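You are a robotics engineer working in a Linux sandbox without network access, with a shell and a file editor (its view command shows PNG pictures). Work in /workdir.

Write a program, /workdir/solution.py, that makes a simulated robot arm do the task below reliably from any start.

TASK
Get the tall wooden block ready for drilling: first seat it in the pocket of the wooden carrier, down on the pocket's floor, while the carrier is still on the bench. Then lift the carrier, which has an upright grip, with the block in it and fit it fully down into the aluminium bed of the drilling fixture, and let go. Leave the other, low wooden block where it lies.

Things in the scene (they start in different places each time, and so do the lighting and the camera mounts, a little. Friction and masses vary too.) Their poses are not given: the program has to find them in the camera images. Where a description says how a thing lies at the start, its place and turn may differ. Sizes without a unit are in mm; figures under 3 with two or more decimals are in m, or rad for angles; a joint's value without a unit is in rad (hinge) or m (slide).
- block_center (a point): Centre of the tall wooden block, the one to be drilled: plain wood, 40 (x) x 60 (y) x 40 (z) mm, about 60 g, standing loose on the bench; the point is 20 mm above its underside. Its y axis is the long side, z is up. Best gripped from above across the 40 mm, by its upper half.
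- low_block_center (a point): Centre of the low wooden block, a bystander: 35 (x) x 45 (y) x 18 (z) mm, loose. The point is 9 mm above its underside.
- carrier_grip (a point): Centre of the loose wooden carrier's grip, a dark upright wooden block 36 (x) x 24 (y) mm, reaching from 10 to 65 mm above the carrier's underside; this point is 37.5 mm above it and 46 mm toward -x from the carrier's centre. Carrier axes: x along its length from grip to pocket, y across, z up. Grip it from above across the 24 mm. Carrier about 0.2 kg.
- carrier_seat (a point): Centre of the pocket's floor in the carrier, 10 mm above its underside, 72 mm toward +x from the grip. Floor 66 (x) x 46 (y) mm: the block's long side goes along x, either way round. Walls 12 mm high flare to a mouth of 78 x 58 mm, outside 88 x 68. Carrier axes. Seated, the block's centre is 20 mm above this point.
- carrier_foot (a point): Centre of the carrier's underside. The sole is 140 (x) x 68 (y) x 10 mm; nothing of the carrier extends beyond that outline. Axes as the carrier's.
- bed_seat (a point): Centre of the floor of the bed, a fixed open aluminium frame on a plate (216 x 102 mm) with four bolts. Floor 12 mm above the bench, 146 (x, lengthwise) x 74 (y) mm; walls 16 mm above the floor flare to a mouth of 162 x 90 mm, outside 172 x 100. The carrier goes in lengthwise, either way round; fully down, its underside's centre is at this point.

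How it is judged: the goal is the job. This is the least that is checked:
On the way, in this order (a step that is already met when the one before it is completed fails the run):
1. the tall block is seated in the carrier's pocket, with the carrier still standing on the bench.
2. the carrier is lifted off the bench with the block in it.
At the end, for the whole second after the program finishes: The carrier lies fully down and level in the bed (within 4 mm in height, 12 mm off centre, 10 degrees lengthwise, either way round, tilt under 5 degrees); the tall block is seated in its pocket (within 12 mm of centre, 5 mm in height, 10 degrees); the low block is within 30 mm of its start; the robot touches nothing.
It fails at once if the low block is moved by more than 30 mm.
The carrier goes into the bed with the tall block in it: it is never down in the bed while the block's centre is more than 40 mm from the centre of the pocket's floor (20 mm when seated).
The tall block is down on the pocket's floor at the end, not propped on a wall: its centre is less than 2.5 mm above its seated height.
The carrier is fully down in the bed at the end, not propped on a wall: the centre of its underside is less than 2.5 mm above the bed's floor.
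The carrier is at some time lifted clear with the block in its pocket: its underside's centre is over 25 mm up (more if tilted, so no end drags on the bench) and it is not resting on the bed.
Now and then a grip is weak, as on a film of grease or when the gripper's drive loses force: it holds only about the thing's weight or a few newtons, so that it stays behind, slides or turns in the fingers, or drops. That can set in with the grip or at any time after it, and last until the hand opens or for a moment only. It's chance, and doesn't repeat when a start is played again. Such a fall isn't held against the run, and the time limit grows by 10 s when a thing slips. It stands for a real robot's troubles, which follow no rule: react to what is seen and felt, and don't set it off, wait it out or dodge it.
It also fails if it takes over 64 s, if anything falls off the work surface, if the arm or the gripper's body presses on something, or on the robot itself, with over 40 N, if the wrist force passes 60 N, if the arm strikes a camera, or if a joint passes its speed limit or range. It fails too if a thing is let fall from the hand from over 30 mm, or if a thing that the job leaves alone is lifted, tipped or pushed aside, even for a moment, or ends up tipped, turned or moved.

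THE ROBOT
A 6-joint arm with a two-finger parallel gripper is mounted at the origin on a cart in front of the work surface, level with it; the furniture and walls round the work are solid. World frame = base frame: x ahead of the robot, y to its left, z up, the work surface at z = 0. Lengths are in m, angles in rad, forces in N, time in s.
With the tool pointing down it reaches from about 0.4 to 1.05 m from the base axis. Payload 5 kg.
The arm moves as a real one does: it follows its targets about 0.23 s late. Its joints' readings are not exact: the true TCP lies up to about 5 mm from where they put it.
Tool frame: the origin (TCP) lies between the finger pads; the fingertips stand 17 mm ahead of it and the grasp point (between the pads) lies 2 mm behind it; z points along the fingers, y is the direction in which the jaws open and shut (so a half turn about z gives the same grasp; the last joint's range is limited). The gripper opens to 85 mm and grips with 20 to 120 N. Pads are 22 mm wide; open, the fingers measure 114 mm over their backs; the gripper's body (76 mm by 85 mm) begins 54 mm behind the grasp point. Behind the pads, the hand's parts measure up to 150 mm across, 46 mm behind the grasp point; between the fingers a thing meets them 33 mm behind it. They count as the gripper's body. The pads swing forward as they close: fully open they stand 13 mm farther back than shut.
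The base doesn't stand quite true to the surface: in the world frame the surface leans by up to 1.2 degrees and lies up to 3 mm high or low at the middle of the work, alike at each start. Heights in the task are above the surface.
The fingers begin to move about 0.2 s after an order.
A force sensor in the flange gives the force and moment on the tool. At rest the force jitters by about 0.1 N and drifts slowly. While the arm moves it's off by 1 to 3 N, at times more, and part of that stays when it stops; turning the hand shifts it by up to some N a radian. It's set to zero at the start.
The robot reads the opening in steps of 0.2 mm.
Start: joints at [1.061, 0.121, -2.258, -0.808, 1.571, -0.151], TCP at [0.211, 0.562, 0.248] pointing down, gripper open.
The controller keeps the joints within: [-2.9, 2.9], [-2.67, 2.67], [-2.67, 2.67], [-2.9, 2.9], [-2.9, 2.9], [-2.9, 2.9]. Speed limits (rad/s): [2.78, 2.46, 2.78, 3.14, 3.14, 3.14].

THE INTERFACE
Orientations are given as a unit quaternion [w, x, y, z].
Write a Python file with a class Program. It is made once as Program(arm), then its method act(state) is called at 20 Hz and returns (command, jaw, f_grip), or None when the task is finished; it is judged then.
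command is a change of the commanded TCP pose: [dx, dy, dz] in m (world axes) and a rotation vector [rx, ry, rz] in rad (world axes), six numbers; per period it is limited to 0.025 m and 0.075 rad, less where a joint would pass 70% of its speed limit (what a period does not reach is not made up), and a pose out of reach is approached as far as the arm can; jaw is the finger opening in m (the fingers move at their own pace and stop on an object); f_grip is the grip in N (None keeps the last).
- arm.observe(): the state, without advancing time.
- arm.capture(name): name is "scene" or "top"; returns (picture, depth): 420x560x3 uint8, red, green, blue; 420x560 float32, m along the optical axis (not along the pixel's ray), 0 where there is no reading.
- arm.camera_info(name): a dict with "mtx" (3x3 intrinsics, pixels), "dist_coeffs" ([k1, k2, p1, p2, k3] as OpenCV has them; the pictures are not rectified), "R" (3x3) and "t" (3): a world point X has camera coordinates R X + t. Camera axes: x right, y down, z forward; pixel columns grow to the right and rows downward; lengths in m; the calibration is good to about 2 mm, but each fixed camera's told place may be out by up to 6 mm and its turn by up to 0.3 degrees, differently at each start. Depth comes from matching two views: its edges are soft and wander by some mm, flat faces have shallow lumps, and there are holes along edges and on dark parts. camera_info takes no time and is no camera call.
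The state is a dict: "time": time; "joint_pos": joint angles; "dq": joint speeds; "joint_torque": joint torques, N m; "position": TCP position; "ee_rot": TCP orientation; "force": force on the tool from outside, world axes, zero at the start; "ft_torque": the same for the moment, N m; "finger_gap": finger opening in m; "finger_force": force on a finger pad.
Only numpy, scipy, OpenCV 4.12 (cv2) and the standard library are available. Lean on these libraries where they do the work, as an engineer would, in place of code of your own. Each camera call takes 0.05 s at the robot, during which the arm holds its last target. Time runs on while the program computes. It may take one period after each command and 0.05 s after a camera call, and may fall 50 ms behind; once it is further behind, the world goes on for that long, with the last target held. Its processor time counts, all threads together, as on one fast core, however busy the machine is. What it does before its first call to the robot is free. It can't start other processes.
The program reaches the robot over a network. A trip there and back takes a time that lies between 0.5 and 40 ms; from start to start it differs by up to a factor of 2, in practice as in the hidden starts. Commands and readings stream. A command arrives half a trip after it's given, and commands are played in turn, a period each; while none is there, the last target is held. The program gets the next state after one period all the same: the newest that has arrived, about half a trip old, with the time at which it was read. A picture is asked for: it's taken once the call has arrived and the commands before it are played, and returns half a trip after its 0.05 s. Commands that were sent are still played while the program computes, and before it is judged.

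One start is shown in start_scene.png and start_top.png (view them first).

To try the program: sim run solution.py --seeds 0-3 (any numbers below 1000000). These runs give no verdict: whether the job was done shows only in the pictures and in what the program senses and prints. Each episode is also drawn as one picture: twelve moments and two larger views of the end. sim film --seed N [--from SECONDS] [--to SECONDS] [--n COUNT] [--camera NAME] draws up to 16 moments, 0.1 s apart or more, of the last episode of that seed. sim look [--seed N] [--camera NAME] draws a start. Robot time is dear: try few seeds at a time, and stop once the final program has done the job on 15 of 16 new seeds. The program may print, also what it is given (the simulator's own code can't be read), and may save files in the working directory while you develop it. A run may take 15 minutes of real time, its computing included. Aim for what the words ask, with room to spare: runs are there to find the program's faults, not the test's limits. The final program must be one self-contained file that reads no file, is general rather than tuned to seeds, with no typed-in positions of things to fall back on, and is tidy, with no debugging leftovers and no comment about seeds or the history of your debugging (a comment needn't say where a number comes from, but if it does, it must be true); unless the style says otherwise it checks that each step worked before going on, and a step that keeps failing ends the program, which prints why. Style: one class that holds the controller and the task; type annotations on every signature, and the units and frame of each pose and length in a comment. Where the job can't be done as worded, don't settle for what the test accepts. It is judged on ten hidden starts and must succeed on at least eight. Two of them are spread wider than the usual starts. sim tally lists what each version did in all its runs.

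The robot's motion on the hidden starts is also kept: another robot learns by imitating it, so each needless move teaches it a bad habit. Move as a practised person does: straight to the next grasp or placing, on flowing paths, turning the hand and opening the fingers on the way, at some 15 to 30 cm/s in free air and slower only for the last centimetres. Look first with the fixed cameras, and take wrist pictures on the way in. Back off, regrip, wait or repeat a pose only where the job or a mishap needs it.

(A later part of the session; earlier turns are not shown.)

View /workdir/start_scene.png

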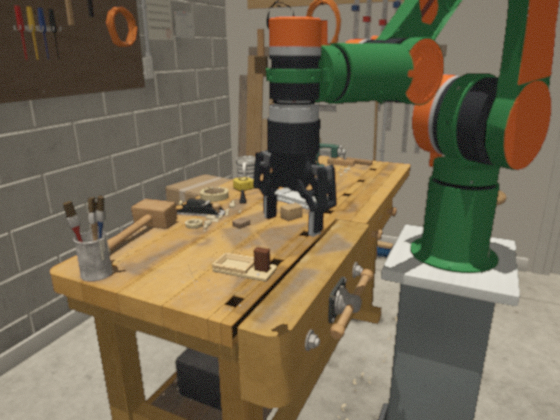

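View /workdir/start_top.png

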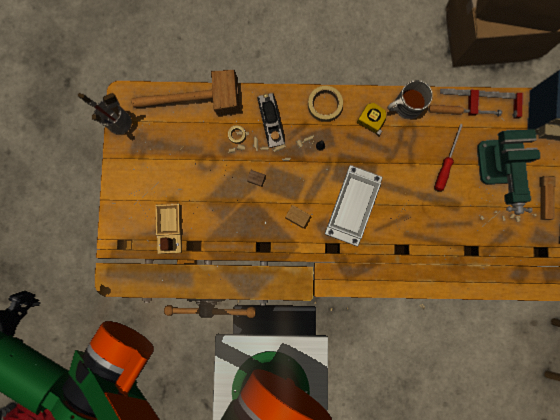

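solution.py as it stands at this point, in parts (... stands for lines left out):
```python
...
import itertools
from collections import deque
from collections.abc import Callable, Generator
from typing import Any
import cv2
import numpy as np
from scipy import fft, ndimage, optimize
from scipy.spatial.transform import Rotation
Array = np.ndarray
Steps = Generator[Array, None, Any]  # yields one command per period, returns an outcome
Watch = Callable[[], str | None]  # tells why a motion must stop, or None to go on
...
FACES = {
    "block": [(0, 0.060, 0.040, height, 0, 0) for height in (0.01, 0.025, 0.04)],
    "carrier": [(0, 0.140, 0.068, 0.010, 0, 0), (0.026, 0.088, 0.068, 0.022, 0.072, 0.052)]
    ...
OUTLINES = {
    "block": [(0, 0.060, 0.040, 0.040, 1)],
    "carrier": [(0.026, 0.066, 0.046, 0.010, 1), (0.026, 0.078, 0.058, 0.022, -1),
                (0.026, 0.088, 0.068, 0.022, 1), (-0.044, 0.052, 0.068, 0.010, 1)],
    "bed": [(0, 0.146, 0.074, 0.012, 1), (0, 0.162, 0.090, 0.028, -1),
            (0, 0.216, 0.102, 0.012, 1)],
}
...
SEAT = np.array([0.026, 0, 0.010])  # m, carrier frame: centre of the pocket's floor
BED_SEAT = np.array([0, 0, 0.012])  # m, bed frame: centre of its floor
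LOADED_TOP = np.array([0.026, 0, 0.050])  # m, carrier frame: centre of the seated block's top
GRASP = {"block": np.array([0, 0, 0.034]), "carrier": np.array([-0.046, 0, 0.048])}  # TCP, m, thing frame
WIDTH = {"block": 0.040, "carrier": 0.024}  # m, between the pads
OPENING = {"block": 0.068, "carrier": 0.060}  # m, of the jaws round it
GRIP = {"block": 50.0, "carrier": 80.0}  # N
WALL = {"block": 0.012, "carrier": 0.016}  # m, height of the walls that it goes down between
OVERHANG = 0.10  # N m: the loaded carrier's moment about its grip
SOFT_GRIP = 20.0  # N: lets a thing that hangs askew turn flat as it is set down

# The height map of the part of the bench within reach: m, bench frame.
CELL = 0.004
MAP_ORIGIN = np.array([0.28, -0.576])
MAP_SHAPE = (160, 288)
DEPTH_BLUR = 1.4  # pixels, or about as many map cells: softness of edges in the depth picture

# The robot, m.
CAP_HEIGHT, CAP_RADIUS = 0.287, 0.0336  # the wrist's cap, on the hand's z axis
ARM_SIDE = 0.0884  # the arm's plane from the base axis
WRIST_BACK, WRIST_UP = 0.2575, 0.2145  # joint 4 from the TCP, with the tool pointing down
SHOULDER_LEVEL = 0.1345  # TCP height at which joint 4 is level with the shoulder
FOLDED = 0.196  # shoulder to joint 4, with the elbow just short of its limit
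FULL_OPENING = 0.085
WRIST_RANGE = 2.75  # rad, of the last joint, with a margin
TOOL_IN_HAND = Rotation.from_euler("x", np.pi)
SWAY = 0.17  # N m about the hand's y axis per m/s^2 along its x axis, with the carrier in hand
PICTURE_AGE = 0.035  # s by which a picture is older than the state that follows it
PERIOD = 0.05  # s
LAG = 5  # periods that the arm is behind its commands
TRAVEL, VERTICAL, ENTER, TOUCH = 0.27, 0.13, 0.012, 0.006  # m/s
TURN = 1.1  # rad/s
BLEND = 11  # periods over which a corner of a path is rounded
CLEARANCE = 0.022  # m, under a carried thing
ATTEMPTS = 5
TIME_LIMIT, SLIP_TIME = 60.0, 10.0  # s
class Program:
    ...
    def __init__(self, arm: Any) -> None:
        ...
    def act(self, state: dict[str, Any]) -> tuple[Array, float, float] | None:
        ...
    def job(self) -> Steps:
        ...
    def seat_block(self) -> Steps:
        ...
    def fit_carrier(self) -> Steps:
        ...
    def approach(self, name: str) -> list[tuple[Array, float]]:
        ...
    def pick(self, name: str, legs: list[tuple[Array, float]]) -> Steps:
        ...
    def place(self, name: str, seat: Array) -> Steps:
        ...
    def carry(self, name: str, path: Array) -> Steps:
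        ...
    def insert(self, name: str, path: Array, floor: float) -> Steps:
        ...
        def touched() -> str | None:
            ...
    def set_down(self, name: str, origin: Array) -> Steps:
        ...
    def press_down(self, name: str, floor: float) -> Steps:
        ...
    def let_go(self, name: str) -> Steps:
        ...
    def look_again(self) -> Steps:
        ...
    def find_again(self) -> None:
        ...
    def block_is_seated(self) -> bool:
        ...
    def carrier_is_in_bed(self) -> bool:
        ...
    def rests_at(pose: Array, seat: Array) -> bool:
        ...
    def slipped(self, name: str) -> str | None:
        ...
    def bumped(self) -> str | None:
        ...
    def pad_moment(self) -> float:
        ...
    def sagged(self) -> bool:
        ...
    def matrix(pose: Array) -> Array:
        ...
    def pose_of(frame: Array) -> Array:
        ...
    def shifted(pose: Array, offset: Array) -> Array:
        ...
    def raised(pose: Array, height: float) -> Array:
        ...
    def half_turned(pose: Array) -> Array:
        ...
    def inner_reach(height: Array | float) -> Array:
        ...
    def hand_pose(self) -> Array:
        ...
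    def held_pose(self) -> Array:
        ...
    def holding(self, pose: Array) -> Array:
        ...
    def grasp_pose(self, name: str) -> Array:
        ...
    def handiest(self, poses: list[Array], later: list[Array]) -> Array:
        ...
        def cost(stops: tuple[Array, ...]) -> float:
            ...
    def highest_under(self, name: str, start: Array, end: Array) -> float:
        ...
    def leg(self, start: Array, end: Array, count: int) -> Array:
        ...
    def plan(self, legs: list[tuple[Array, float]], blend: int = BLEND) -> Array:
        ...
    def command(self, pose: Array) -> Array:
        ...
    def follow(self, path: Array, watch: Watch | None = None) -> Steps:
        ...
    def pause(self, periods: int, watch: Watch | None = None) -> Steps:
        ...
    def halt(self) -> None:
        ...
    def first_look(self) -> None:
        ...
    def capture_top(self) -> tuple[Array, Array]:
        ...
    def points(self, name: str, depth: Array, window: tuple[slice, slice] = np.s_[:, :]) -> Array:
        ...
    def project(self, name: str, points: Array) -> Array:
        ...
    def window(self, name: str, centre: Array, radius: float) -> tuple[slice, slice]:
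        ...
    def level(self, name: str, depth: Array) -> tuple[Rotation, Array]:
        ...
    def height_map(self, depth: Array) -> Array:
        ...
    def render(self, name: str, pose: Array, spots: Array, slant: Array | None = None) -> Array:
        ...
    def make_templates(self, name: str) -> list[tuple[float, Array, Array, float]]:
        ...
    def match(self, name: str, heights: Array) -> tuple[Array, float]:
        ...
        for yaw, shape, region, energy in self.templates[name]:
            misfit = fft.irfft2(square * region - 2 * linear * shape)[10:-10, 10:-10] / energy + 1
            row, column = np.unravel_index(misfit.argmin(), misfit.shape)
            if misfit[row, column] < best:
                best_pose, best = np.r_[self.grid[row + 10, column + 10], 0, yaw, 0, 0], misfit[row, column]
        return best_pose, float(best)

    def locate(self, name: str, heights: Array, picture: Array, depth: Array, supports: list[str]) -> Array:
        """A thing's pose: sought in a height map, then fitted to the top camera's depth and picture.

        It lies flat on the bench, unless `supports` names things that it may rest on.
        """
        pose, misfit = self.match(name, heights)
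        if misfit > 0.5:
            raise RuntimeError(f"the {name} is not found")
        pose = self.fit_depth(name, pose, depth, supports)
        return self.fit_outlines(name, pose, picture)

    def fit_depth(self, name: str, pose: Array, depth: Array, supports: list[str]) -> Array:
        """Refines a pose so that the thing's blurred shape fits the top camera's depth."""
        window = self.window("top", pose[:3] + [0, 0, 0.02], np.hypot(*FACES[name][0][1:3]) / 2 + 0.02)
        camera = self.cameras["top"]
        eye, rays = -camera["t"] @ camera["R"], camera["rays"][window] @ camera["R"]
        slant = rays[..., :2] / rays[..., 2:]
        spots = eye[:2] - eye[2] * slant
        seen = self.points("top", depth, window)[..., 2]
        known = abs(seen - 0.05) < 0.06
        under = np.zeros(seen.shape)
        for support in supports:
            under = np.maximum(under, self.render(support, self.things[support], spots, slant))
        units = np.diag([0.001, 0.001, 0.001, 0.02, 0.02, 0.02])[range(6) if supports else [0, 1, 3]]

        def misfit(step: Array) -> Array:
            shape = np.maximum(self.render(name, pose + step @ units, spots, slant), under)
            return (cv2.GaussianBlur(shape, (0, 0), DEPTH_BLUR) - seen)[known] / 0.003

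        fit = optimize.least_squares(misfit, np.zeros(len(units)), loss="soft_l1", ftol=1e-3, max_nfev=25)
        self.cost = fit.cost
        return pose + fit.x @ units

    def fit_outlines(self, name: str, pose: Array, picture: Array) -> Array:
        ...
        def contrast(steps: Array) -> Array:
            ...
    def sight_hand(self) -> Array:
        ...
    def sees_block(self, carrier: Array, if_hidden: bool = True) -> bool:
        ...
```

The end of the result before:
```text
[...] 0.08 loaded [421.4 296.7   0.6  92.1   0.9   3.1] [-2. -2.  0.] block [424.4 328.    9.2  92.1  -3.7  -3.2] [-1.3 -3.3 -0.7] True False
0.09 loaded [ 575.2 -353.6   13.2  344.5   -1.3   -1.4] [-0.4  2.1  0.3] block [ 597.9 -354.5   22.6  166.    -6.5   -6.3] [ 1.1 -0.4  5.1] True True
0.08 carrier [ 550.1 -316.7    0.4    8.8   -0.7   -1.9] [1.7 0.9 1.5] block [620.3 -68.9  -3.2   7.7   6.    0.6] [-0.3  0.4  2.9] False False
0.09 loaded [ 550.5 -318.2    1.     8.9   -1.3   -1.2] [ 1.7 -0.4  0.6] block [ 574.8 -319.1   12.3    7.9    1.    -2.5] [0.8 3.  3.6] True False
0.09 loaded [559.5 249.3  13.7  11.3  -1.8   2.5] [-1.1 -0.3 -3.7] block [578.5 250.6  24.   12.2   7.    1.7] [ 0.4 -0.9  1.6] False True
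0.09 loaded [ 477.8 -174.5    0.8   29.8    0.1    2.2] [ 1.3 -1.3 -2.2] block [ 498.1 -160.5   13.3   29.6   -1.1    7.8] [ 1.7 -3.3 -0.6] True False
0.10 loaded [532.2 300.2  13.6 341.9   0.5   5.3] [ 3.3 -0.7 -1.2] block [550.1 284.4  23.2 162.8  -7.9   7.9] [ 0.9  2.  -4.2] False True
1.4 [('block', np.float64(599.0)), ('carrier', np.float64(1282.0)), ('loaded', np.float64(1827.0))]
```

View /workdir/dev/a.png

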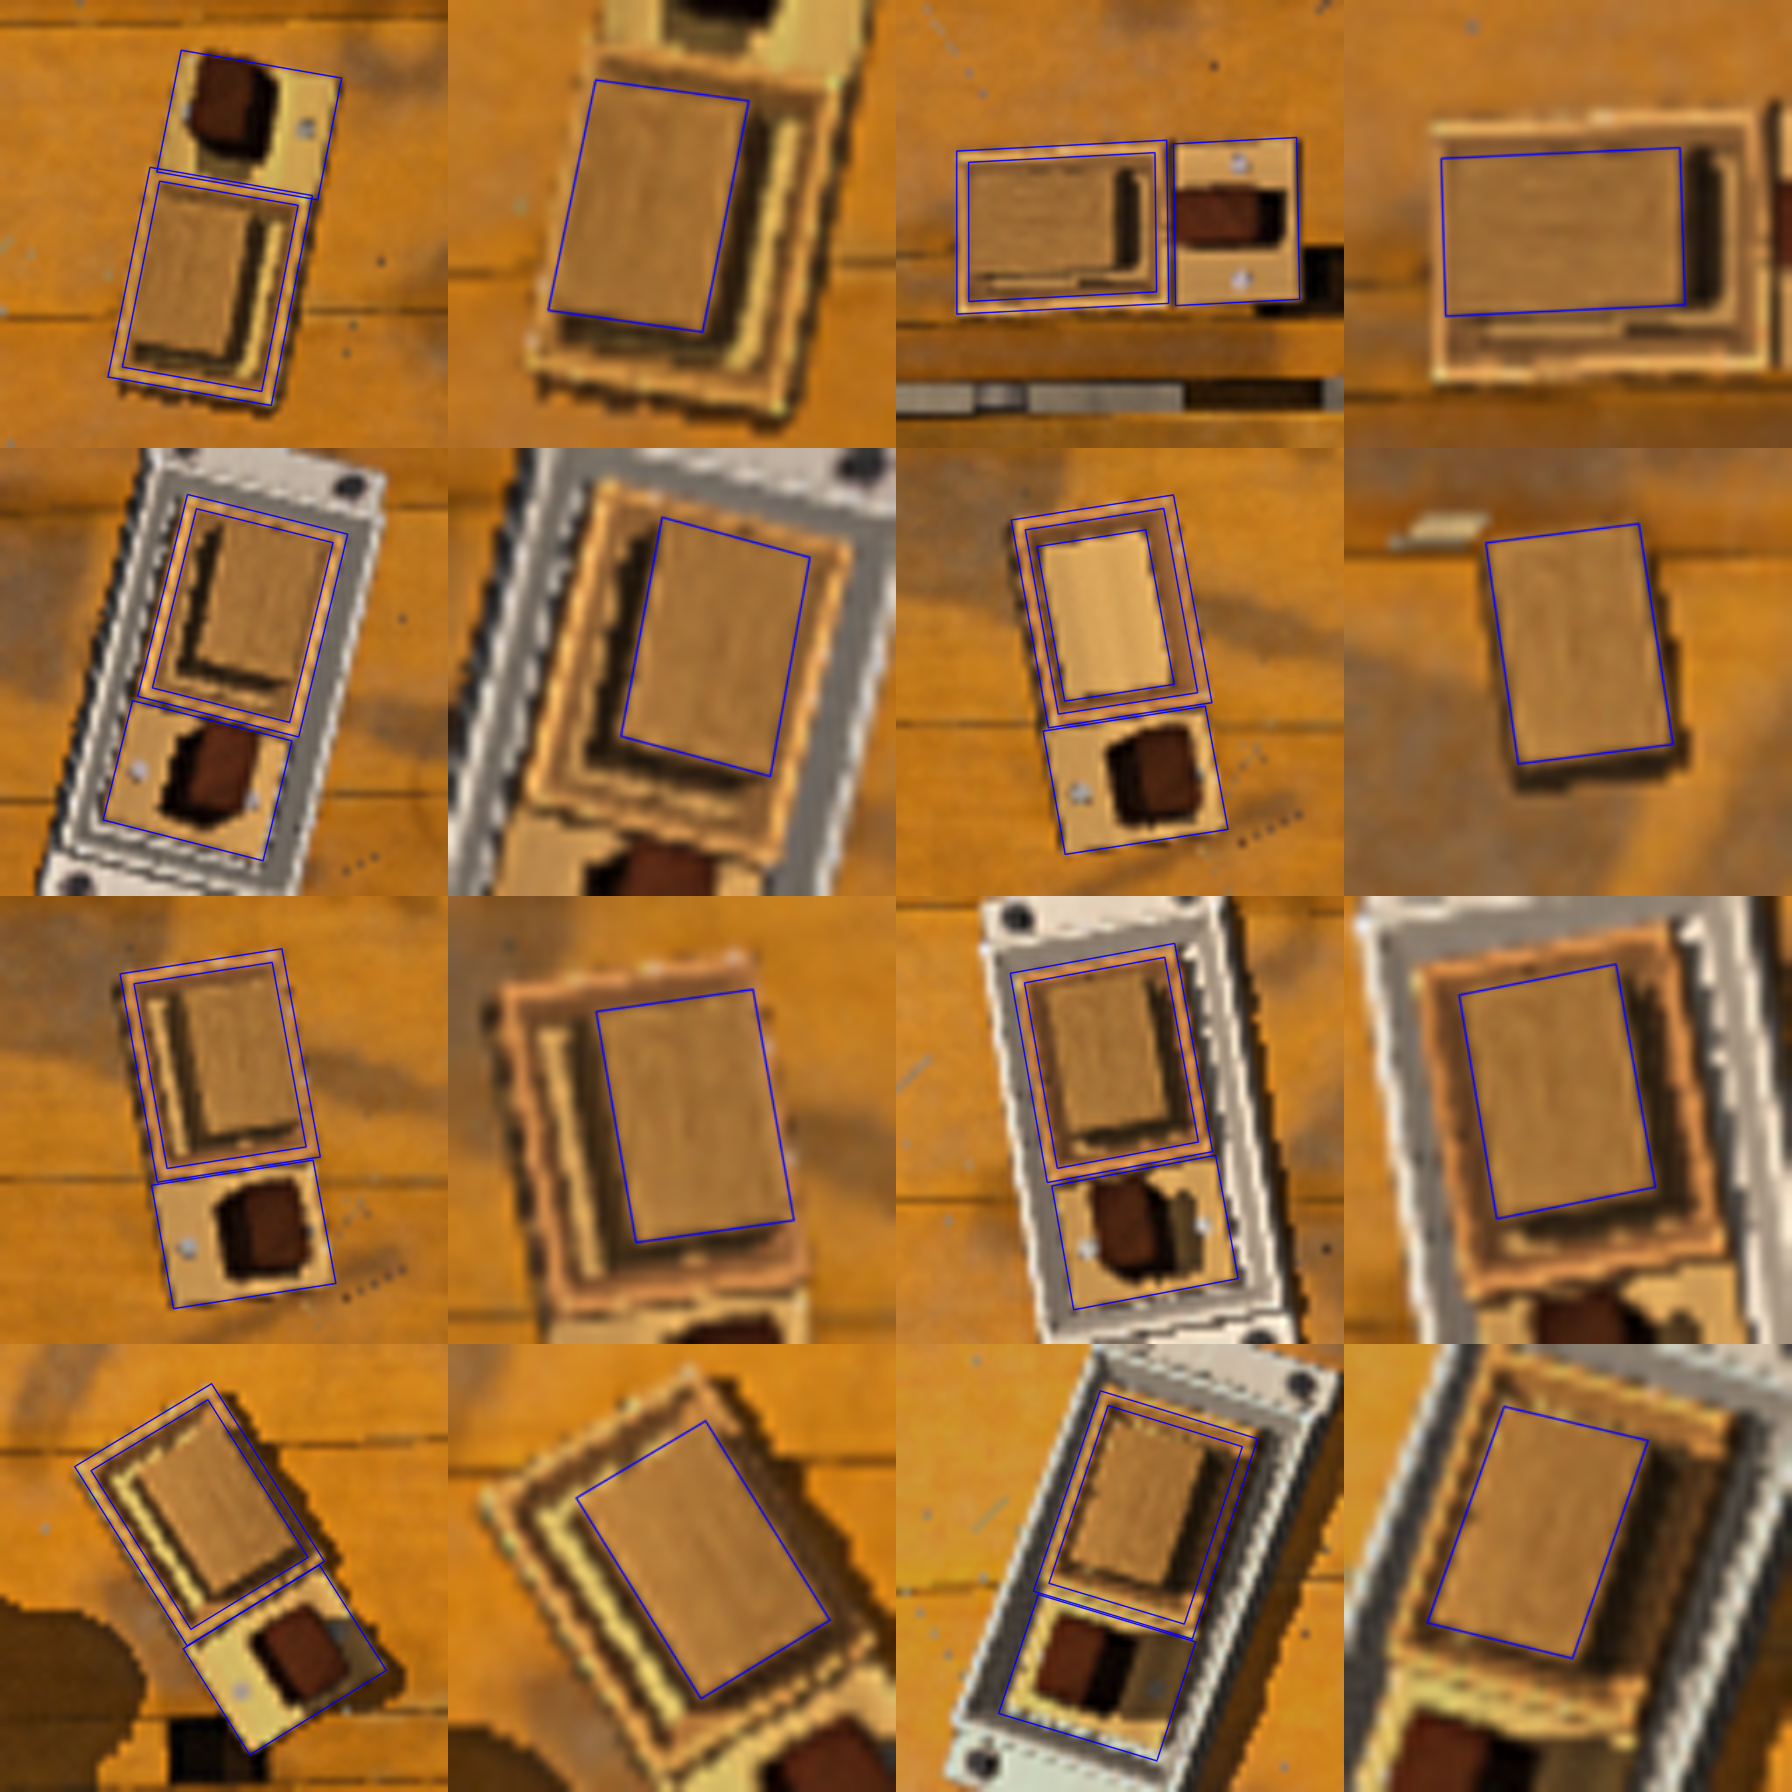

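```bash
cd /workdir; cat > dev/ed.py <<'E'
import re
s=open('/workdir/solution.py').read()
def rep(a,b):
    global s
    assert s.count(a)>=1,a
    s=s.replace(a,b)
def method(name,new):
    global s
    m=re.search(r'(    @staticmethod\n)?    def '+name+r'\(.*?(?=\n    (def |@|# -----)|\Z)',s,re.S); assert m,name
    s=s[:m.start()]+new.strip('\n')+'\n'+s[m.end():]
def save(): open('/workdir/solution.py','w').write(s)
E
python3 - <<'E'
import sys; sys.path.insert(0,'dev')
from ed import *
rep('''        pose = self.fit_depth(name, pose, depth, supports)
''','''        flat = not supports
        if supports:
            # The block is too small for the depth to show its tilt.
            pose = self.fit_depth(name, pose, depth, supports, list(range(4 if name == "block" else 6)))
            for level, band in ((0, 0.005),) if name == "block" else ((0, 0.003), (BED_SEAT[2], 0.003)):
                if abs(pose[2] - level) < band and np.hypot(*pose[4:]) < 0.12:
                    pose[[2, 4, 5]], flat = (level, 0, 0), True
        if flat:
            pose = self.fit_depth(name, pose, depth, supports, [0, 1, 3])
''')
rep('''depth: Array, supports: list[str]) -> Array:
        """Refines a pose so''','''depth: Array, supports: list[str], free: list[int]) -> Array:
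        """Refines the `free` elements of a pose so''')
rep('[range(6) if supports else [0, 1, 3]]','[free]')
rep('DEPTH_BLUR = 1.4','DEPTH_BLUR = 1.5')
save()
E
export OMP_NUM_THREADS=1; python3 dev/t3.py 1.5; sed -i '/self.cost = fit.cost/d' solution.py; sed -i 's/s.cost/0/' dev/t3.py; mkdir -p data/old; cat solution.py dev/wrap.py > dev/run.py; sim run dev/run.py --seeds 0-7
```

```text
0.09 carrier [421.8 297.1   0.   92.3   0.    0. ] [-0.9 -2.   1.5] block [ 568.2 -112.     0.   131.8    0.     0. ] [-2.4 -1.3  2. ] False False
0.08 carrier [556.3 276.6   0.  169.9   0.    0. ] [-0.8 -0.9 -0.7] block [ 462.2 -101.3    0.   109.6    0.     0. ] [-2.1  0.8  0.7] False False
0.09 carrier [ 478.4 -174.1    0.    30.5    0.     0. ] [0.9 0.3 0.4] block [546.4  31.1   0.   54.7   0.    0. ] [-2.6  0.8  4.8] False False
0.08 carrier [ 550.  -316.2    0.     8.8    0.     0. ] [0.9 0.9 0.9] block [623.4 -62.7   0.    9.1   0.    0. ] [-0.9  0.4  1.3] False False
0.08 carrier [ 501.8 -144.1    0.   345.3    0.     0. ] [0.  0.  0.3] block [491.1 146.4   0.  124.7   0.    0. ] [-3.3 -0.4  5.7] False False
0.08 carrier [538.9 193.4   0.  216.1   0.    0. ] [-2.  -0.9 -1.6] block [ 698.5 -108.6    0.    76.4    0.     0. ] [ 0.3  0.4 -2.3] False False
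0.08 carrier [ 509.  -258.4    0.   164.2    0.     0. ] [-0.8  0.   0.9] block [426.9   3.8   0.    8.8   0.    0. ] [-2.4 -1.3 -1.6] False False
0.08 carrier [463.1 168.3   0.   96.1   0.    0. ] [ 0.7 -2.   1.1] block [619.4 -75.7   0.   68.3   0.    0. ] [-1.7  2.  -3.5] False False
0.08 loaded [557.5 278.4   0.  169.3   0.    0. ] [-1.7  0.4 -2.2] block [532.9 286.   10.5 169.6   0.    0. ] [-0.8 -0.9 -6.4] True False
0.09 loaded [422.3 297.2   0.   92.2   0.    0. ] [-0.9 -1.7  0.6] block [422.2 325.4   9.2  91.9   0.    0. ] [-0.9 -2.4 -0.7] True False
0.09 loaded [ 574.8 -353.6   12.   344.3    0.     0. ] [-0.3  3.   0. ] block [ 601.6 -359.9   22.7  166.6    0.     0. ] [0.  1.3 6.4] True True
0.08 carrier [ 549.8 -316.2    0.     8.6    0.     0. ] [1.7 1.3 1. ] block [623.7 -68.4   0.    7.9   0.    0. ] [-1.7  0.4  2.9] False False
0.09 loaded [ 550.4 -318.1    0.     9.1    0.     0. ] [1.3 0.  0. ] block [ 575.2 -317.2   12.6    7.9    0.     0. ] [0.9 2.4 4.2] True False
0.09 loaded [558.8 248.4  12.   10.9   0.    0. ] [-1.3 -0.9 -2.5] block [583.7 250.5  24.2  10.9   0.    0. ] [-1.7 -0.7  2.3] True True
0.09 loaded [ 478.5 -175.     0.    29.6    0.     0. ] [ 1.3 -2.1 -1.5] block [ 500.3 -165.1   13.4   29.4    0.     0. ] [ 0.8 -2.1 -0.6] True False
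0.10 loaded [531.9 299.7  12.  341.3   0.    0. ] [ 3.3 -3.3  0.6] block [556.2 287.6  23.2 160.7   0.    0. ] [-0.3  1.7 -2.2] True True
1.5 [('block', np.float64(663.0)), ('carrier', np.float64(1328.0)), ('loaded', np.float64(1890.0))]
seed 0: ran (19.83 s, 0.12 s of it while the program computed)
  peaks (forces smoothed over 0.04 s; joint_speed as a share of its limit): {'wrist_N': 19.89, 'joint_speed': 0.19}
  printed:
    0.00 {'bed': [560.1, 247.0, 0.0, 10.3, 0.0, 0.0], 'carrier': [549.9, -316.2, 0.0, 8.5, 0.0, 0.0], 'block': [623.6, -62.4, 0.0, 9.1, 0.0, 0.0]}
    3.95   sight [ 3.  -2.1  1.3]
    4.97   sight [-0.2 -0.1 -0.5]
    4.97 picked block None [ -0.4   0.  -35.2] err [ 2.8 -2.2  1. ]
    7.09   sight [-1.6  0.3 -0.3]
    9.09 inserted None gap 0.2 ticks 40 err [ 1.2 -1.9  1. ] xy [ 0.1 -0.1]
    10.86   sight [ 0.3  0.4 -2.3]
    11.01   sees True 140 -4.7
    11.01 picked carrier None [ 45.1  -0.  -47.3] err [ 1.5 -1.6 -0.1]
    14.32 carried None load 0.083..0.124
    14.39   sight [3.6 0.2 0.3]
    14.39   sees True 337 -0.8
    16.86 inserted None gap -0.4 ticks 48 err [ 5.1 -1.3 -0.1] xy [0.1 0.2]
    18.16   sees True 388 0.9
    Done after 18.5 s.
    /workdir/data/r1799217156187693438.pkl
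seed 1: ran (20.55 s, 0.07 s of it while the program computed)
  peaks (forces smoothed over 0.04 s; joint_speed as a share of its limit): {'wrist_N': 44.49, 'joint_speed': 0.48}
  printed:
    0.00 {'bed': [534.5, -255.7, 0.0, 175.7, 0.0, 0.0], 'carrier': [556.1, 276.6, 0.0, 170.3, 0.0, 0.0], 'block': [462.1, -101.4, 0.0, 109.0, 0.0, 0.0]}
    3.81   sight [-3.8  3.9 -1.2]
    4.83   sight [-0.2 -0.  -1.2]
    4.88 picked block None [  0.6   0.  -35.1] err [-4.   3.9 -1.8]
    7.99   sight [ 0.7 -0.3  0.6]
    10.34 inserted None gap 4.6 ticks 47 err [-3.3  3.6 -1.8] xy [0.5 0.1]
    12.11   sight [ 0.5 -0.8  1.2]
    12.26   sees True 496 -1.6
    12.26 picked carrier None [-46.6   0.  -49.1] err [-2.9  2.8 -1.2]
    15.47 carried None load 0.086..0.115
    15.54   sight [-2.4  1.4 -1. ]
    15.54   sees True 182 -5.4
    17.62 inserted None gap 2.1 ticks 40 err [-5.2  4.2 -1.2] xy [ 0.1 -0. ]
    18.92   sees True 177 -5.7
    Done after 19.2 s.
    /workdir/data/r1799217156466623168.pkl
seed 2: ran (18.99 s, 0.08 s of it while the program computed)
  peaks (forces smoothed over 0.04 s; joint_speed as a share of its limit): {'wrist_N': 20.31, 'joint_speed': 0.33}
  printed:
    0.00 {'bed': [535.4, 298.2, 0.0, 159.7, 0.0, 0.0], 'carrier': [478.4, -174.3, 0.0, 30.7, 0.0, 0.0], 'block': [546.4, 31.4, 0.0, 54.6, 0.0, 0.0]}
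    3.48   sight [ 4.1 -0.1  4.3]
    4.50   sight [ 0.1 -0.3 -0.5]
    4.50 picked block None [  0.1   0.  -35.3] err [ 4.2 -0.5  4. ]
    6.47   sight [-1.4  1.  -1.2]
    8.37 inserted None gap 0.7 ticks 38 err [2.8 0.5 4. ] xy [ 0.1 -0. ]
    10.13   sight [ 0.4 -0.5 -2.6]
    10.23   sees True 234 -1.6
    10.23 picked carrier None [ 45.4   0.  -47. ] err [3.2 0.  2.7]
    13.39 carried None load 0.094..0.124
    13.46   sight [ 2.  -0.5  1.3]
    13.46   sees True 299 3.6
    16.07 inserted None gap -1.1 ticks 51 err [ 5.2 -0.4  2.7] xy [0.  0.2]
    17.37   sees True 355 1.7
    Done after 17.7 s.
    /workdir/data/r1799217159960397227.pkl
seed 3: ran (21.0 s, 0.08 s of it while the program computed)
  peaks (forces smoothed over 0.04 s; joint_speed as a share of its limit): {'wrist_N': 20.57, 'joint_speed': 0.3}
  printed:
    0.00 {'bed': [573.8, -353.4, 0.0, 164.2, 0.0, 0.0], 'carrier': [421.7, 297.2, 0.0, 92.2, 0.0, 0.0], 'block': [568.4, -112.1, 0.0, 131.6, 0.0, 0.0]}
    3.99   sight [-0.  -5.7  1.6]
    5.01   sight [ 0.3 -0.2 -1.7]
    5.01 picked block None [  0.9   0.  -34.6] err [ 0.3 -5.9  0.7]
    8.87   sight [ 1.1  1.6 -2.7]
    10.57 inserted None gap 1.9 ticks 34 err [ 1.4 -4.3  0.7] xy [-0.  0.]
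    12.28   sight [-0.3  0.  -3.8]
    12.38   sees True 362 1.1
    12.38 picked carrier None [ 45.4  -0.  -46.4] err [ 1.1 -4.3 -1.2]
    15.85 carried None load 0.081..0.138
    15.91   sight [-0.9 -1.9  0.9]
    15.91   sees True 160 1.1
    18.07 inserted None gap 1.6 ticks 42 err [ 0.2 -6.2 -1.2] xy [0.1 0.2]
    19.38   sees True 146 -5.4
    Done after 19.7 s.
    /workdir/data/r1799217156223375034.pkl
seed 4: ran (24.95 s, 0.17 s of it while the program computed)
  peaks (forces smoothed over 0.04 s; joint_speed as a share of its limit): {'wrist_N': 23.47, 'joint_speed': 0.35}
  printed:
    0.00 {'bed': [569.3, 304.4, 0.0, 164.8, 0.0, 0.0], 'carrier': [501.8, -144.0, 0.0, 345.3, 0.0, 0.0], 'block': [491.2, 146.3, 0.0, 124.4, 0.0, 0.0]}
    3.12   sight [-3.5  0.2 -3.9]
    4.12   sight [ 0.4  0.2 -1.3]
    4.17 picked block None [ -0.5  -0.  -35. ] err [-3.1  0.4 -4.6]
    7.38   sight [-2.5 -1.1 -1.6]
    10.63 inserted the block met no floor gap -5.8 ticks 65 err [-5.7 -0.8 -4.6] xy [0.  0.2]
    10.9 s: the block met no floor; looking again.
    13.33 {'bed': [569.3, 304.4, 0.0, 164.8, 0.0, 0.0], 'carrier': [501.7, -143.9, 0.0, 345.3, 0.0, 0.0], 'block': [525.2, -151.3, 12.1, 164.5, 0.0, 0.0]}
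    15.48   sight [-0.6  0.9  1.2]
    16.49   sight [ 0.7 -0.5 -2.6]
    16.59   sees True 197 -5.9
    16.59 picked carrier None [ 44.5   0.  -48. ] err [-5.5 -0.3 -4.7]
    19.51 carried None load 0.067..0.111
    19.57   sight [ 3.3 -0.8 -0.3]
    19.57   sees True 312 1.4
    22.03 inserted None gap -0.4 ticks 48 err [-2.3 -1.1 -4.7] xy [0.1 0.2]
    23.33   sees True 375 1.1
    Done after 23.6 s.
    /workdir/data/r1799217175518126814.pkl
seed 5: ran (20.37 s, 0.07 s of it while the program computed)
  peaks (forces smoothed over 0.04 s; joint_speed as a share of its limit): {'wrist_N': 16.4, 'joint_speed': 0.29}
  printed:
    0.00 {'bed': [531.0, -290.6, 0.0, 158.9, 0.0, 0.0], 'carrier': [538.9, 193.7, 0.0, 216.6, 0.0, 0.0], 'block': [698.1, -108.6, 0.0, 76.1, 0.0, 0.0]}
    4.23   sight [-2.8 -3.1 -1.6]
    5.25   sight [ 1.1 -0.9 -2.2]
    5.30 picked block None [  0.5   0.  -34.5] err [-1.7 -4.  -2.7]
    7.82   sight [ 2.   1.6 -0.6]
    9.72 inserted None gap 0.7 ticks 38 err [ 0.3 -2.4 -2.7] xy [0.1 0. ]
    11.48   sight [ 0.1 -0.4 -0.4]
    11.63   sees True 396 1.2
    11.63 picked carrier None [-45.9   0.  -48.2] err [ 0.5 -2.7 -2.9]
    12.65   sees True 335 -0.7
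    14.92 carried None load 0.054..0.191
    14.98   sight [-3.2 -0.4  0.7]
    14.98   sees True 175 -1.0
    17.44 inserted None gap 0.0 ticks 48 err [-2.7 -3.1 -2.9] xy [ 0.2 -0. ]
    18.74   sees True 178 -2.1
    Done after 19.1 s.
    /workdir/data/r1799217171691654297.pkl
seed 6: ran (19.58 s, 0.09 s of it while the program computed)
  peaks (forces smoothed over 0.04 s; joint_speed as a share of its limit): {'wrist_N': 17.67, 'joint_speed': 0.24}
  printed:
    0.00 {'bed': [514.2, 356.3, 0.0, 172.2, 0.0, 0.0], 'carrier': [509.1, -258.0, 0.0, 164.5, 0.0, 0.0], 'block': [426.8, 3.8, 0.0, 8.4, 0.0, 0.0]}
    3.50   sight [ 0.7 -2.7  2.5]
    The wrist's cap is partly hidden; going on with the last sighting.
    4.52   sight [0. 0. 0.]
    4.67 picked block None [-10.8   0.  -34.7] err [ 0.7 -2.7  2.5]
    6.83   sight [-1.3 -0.5 -0.4]
    9.03 inserted None gap -1.1 ticks 44 err [-0.7 -3.2  2.5] xy [ 0.1 -0. ]
    10.70   sight [0.3 0.2 1.4]
    10.85   sees True 169 -7.9
    10.85 picked carrier None [-46.3   0.  -49.1] err [-0.3 -3.1  3.2]
    14.37 carried None load 0.081..0.140
    14.43   sight [-0.3 -1.7 -0.2]
    14.43   sees True 491 -1.4
    16.65 inserted None gap 1.5 ticks 43 err [-0.6 -4.8  3.2] xy [0.1 0.3]
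    17.95   sees True 576 1.0
    Done after 18.3 s.
    /workdir/data/r1799217171449452444.pkl
seed 7: stopped at 17.67 s: the force at the wrist passed 60 N (17.67 s, 0.09 s of it while the program computed)
  peaks (forces smoothed over 0.04 s; joint_speed as a share of its limit): {'wrist_N': 62.29, 'joint_speed': 0.21}
  printed:
    0.00 {'bed': [448.6, -266.7, 0.0, 14.8, 0.0, 0.0], 'carrier': [462.9, 168.2, 0.0, 96.2, 0.0, 0.0], 'block': [619.8, -75.7, 0.0, 68.6, 0.0, 0.0]}
    3.96   sight [-0.1 -1.6  4.5]
    4.97   sight [-0.3  0.1 -1.4]
    5.03 picked block None [ -0.1   0.  -35. ] err [-0.4 -1.5  3.8]
    8.34   sight [ 0.5  0.5 -2.2]
    10.19 inserted None gap 1.1 ticks 37 err [ 0.1 -0.9  3.8] xy [0.2 0.1]
    11.95   sight [-0.  -0.3 -2.6]
    12.10   sees True 385 0.1
    12.10 picked carrier None [ 45.8   0.  -47.2] err [ 0.  -1.2  2.5]
    14.87 carried None load 0.102..0.127
    14.93   sight [ 0.3 -0.3 -1.3]
    14.93   sees True 165 -5.3
    17.55 inserted the carrier stopped 13 mm above its seat gap 12.5 ticks 51 err [ 0.3 -1.6  2.5] xy [ 0.4 -0.5]
seed 0 drawn, picture: /workdir/pics/film_22_0.png
seed 1 drawn, picture: /workdir/pics/film_22_1.png
seed 2 drawn, picture: /workdir/pics/film_22_2.png
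seed 3 drawn, picture: /workdir/pics/film_22_3.png
seed 4 drawn, picture: /workdir/pics/film_22_4.png
seed 5 drawn, picture: /workdir/pics/film_22_5.png
seed 6 drawn, picture: /workdir/pics/film_22_6.png
seed 7 drawn, picture: /workdir/pics/film_22_7.png
8 run
```

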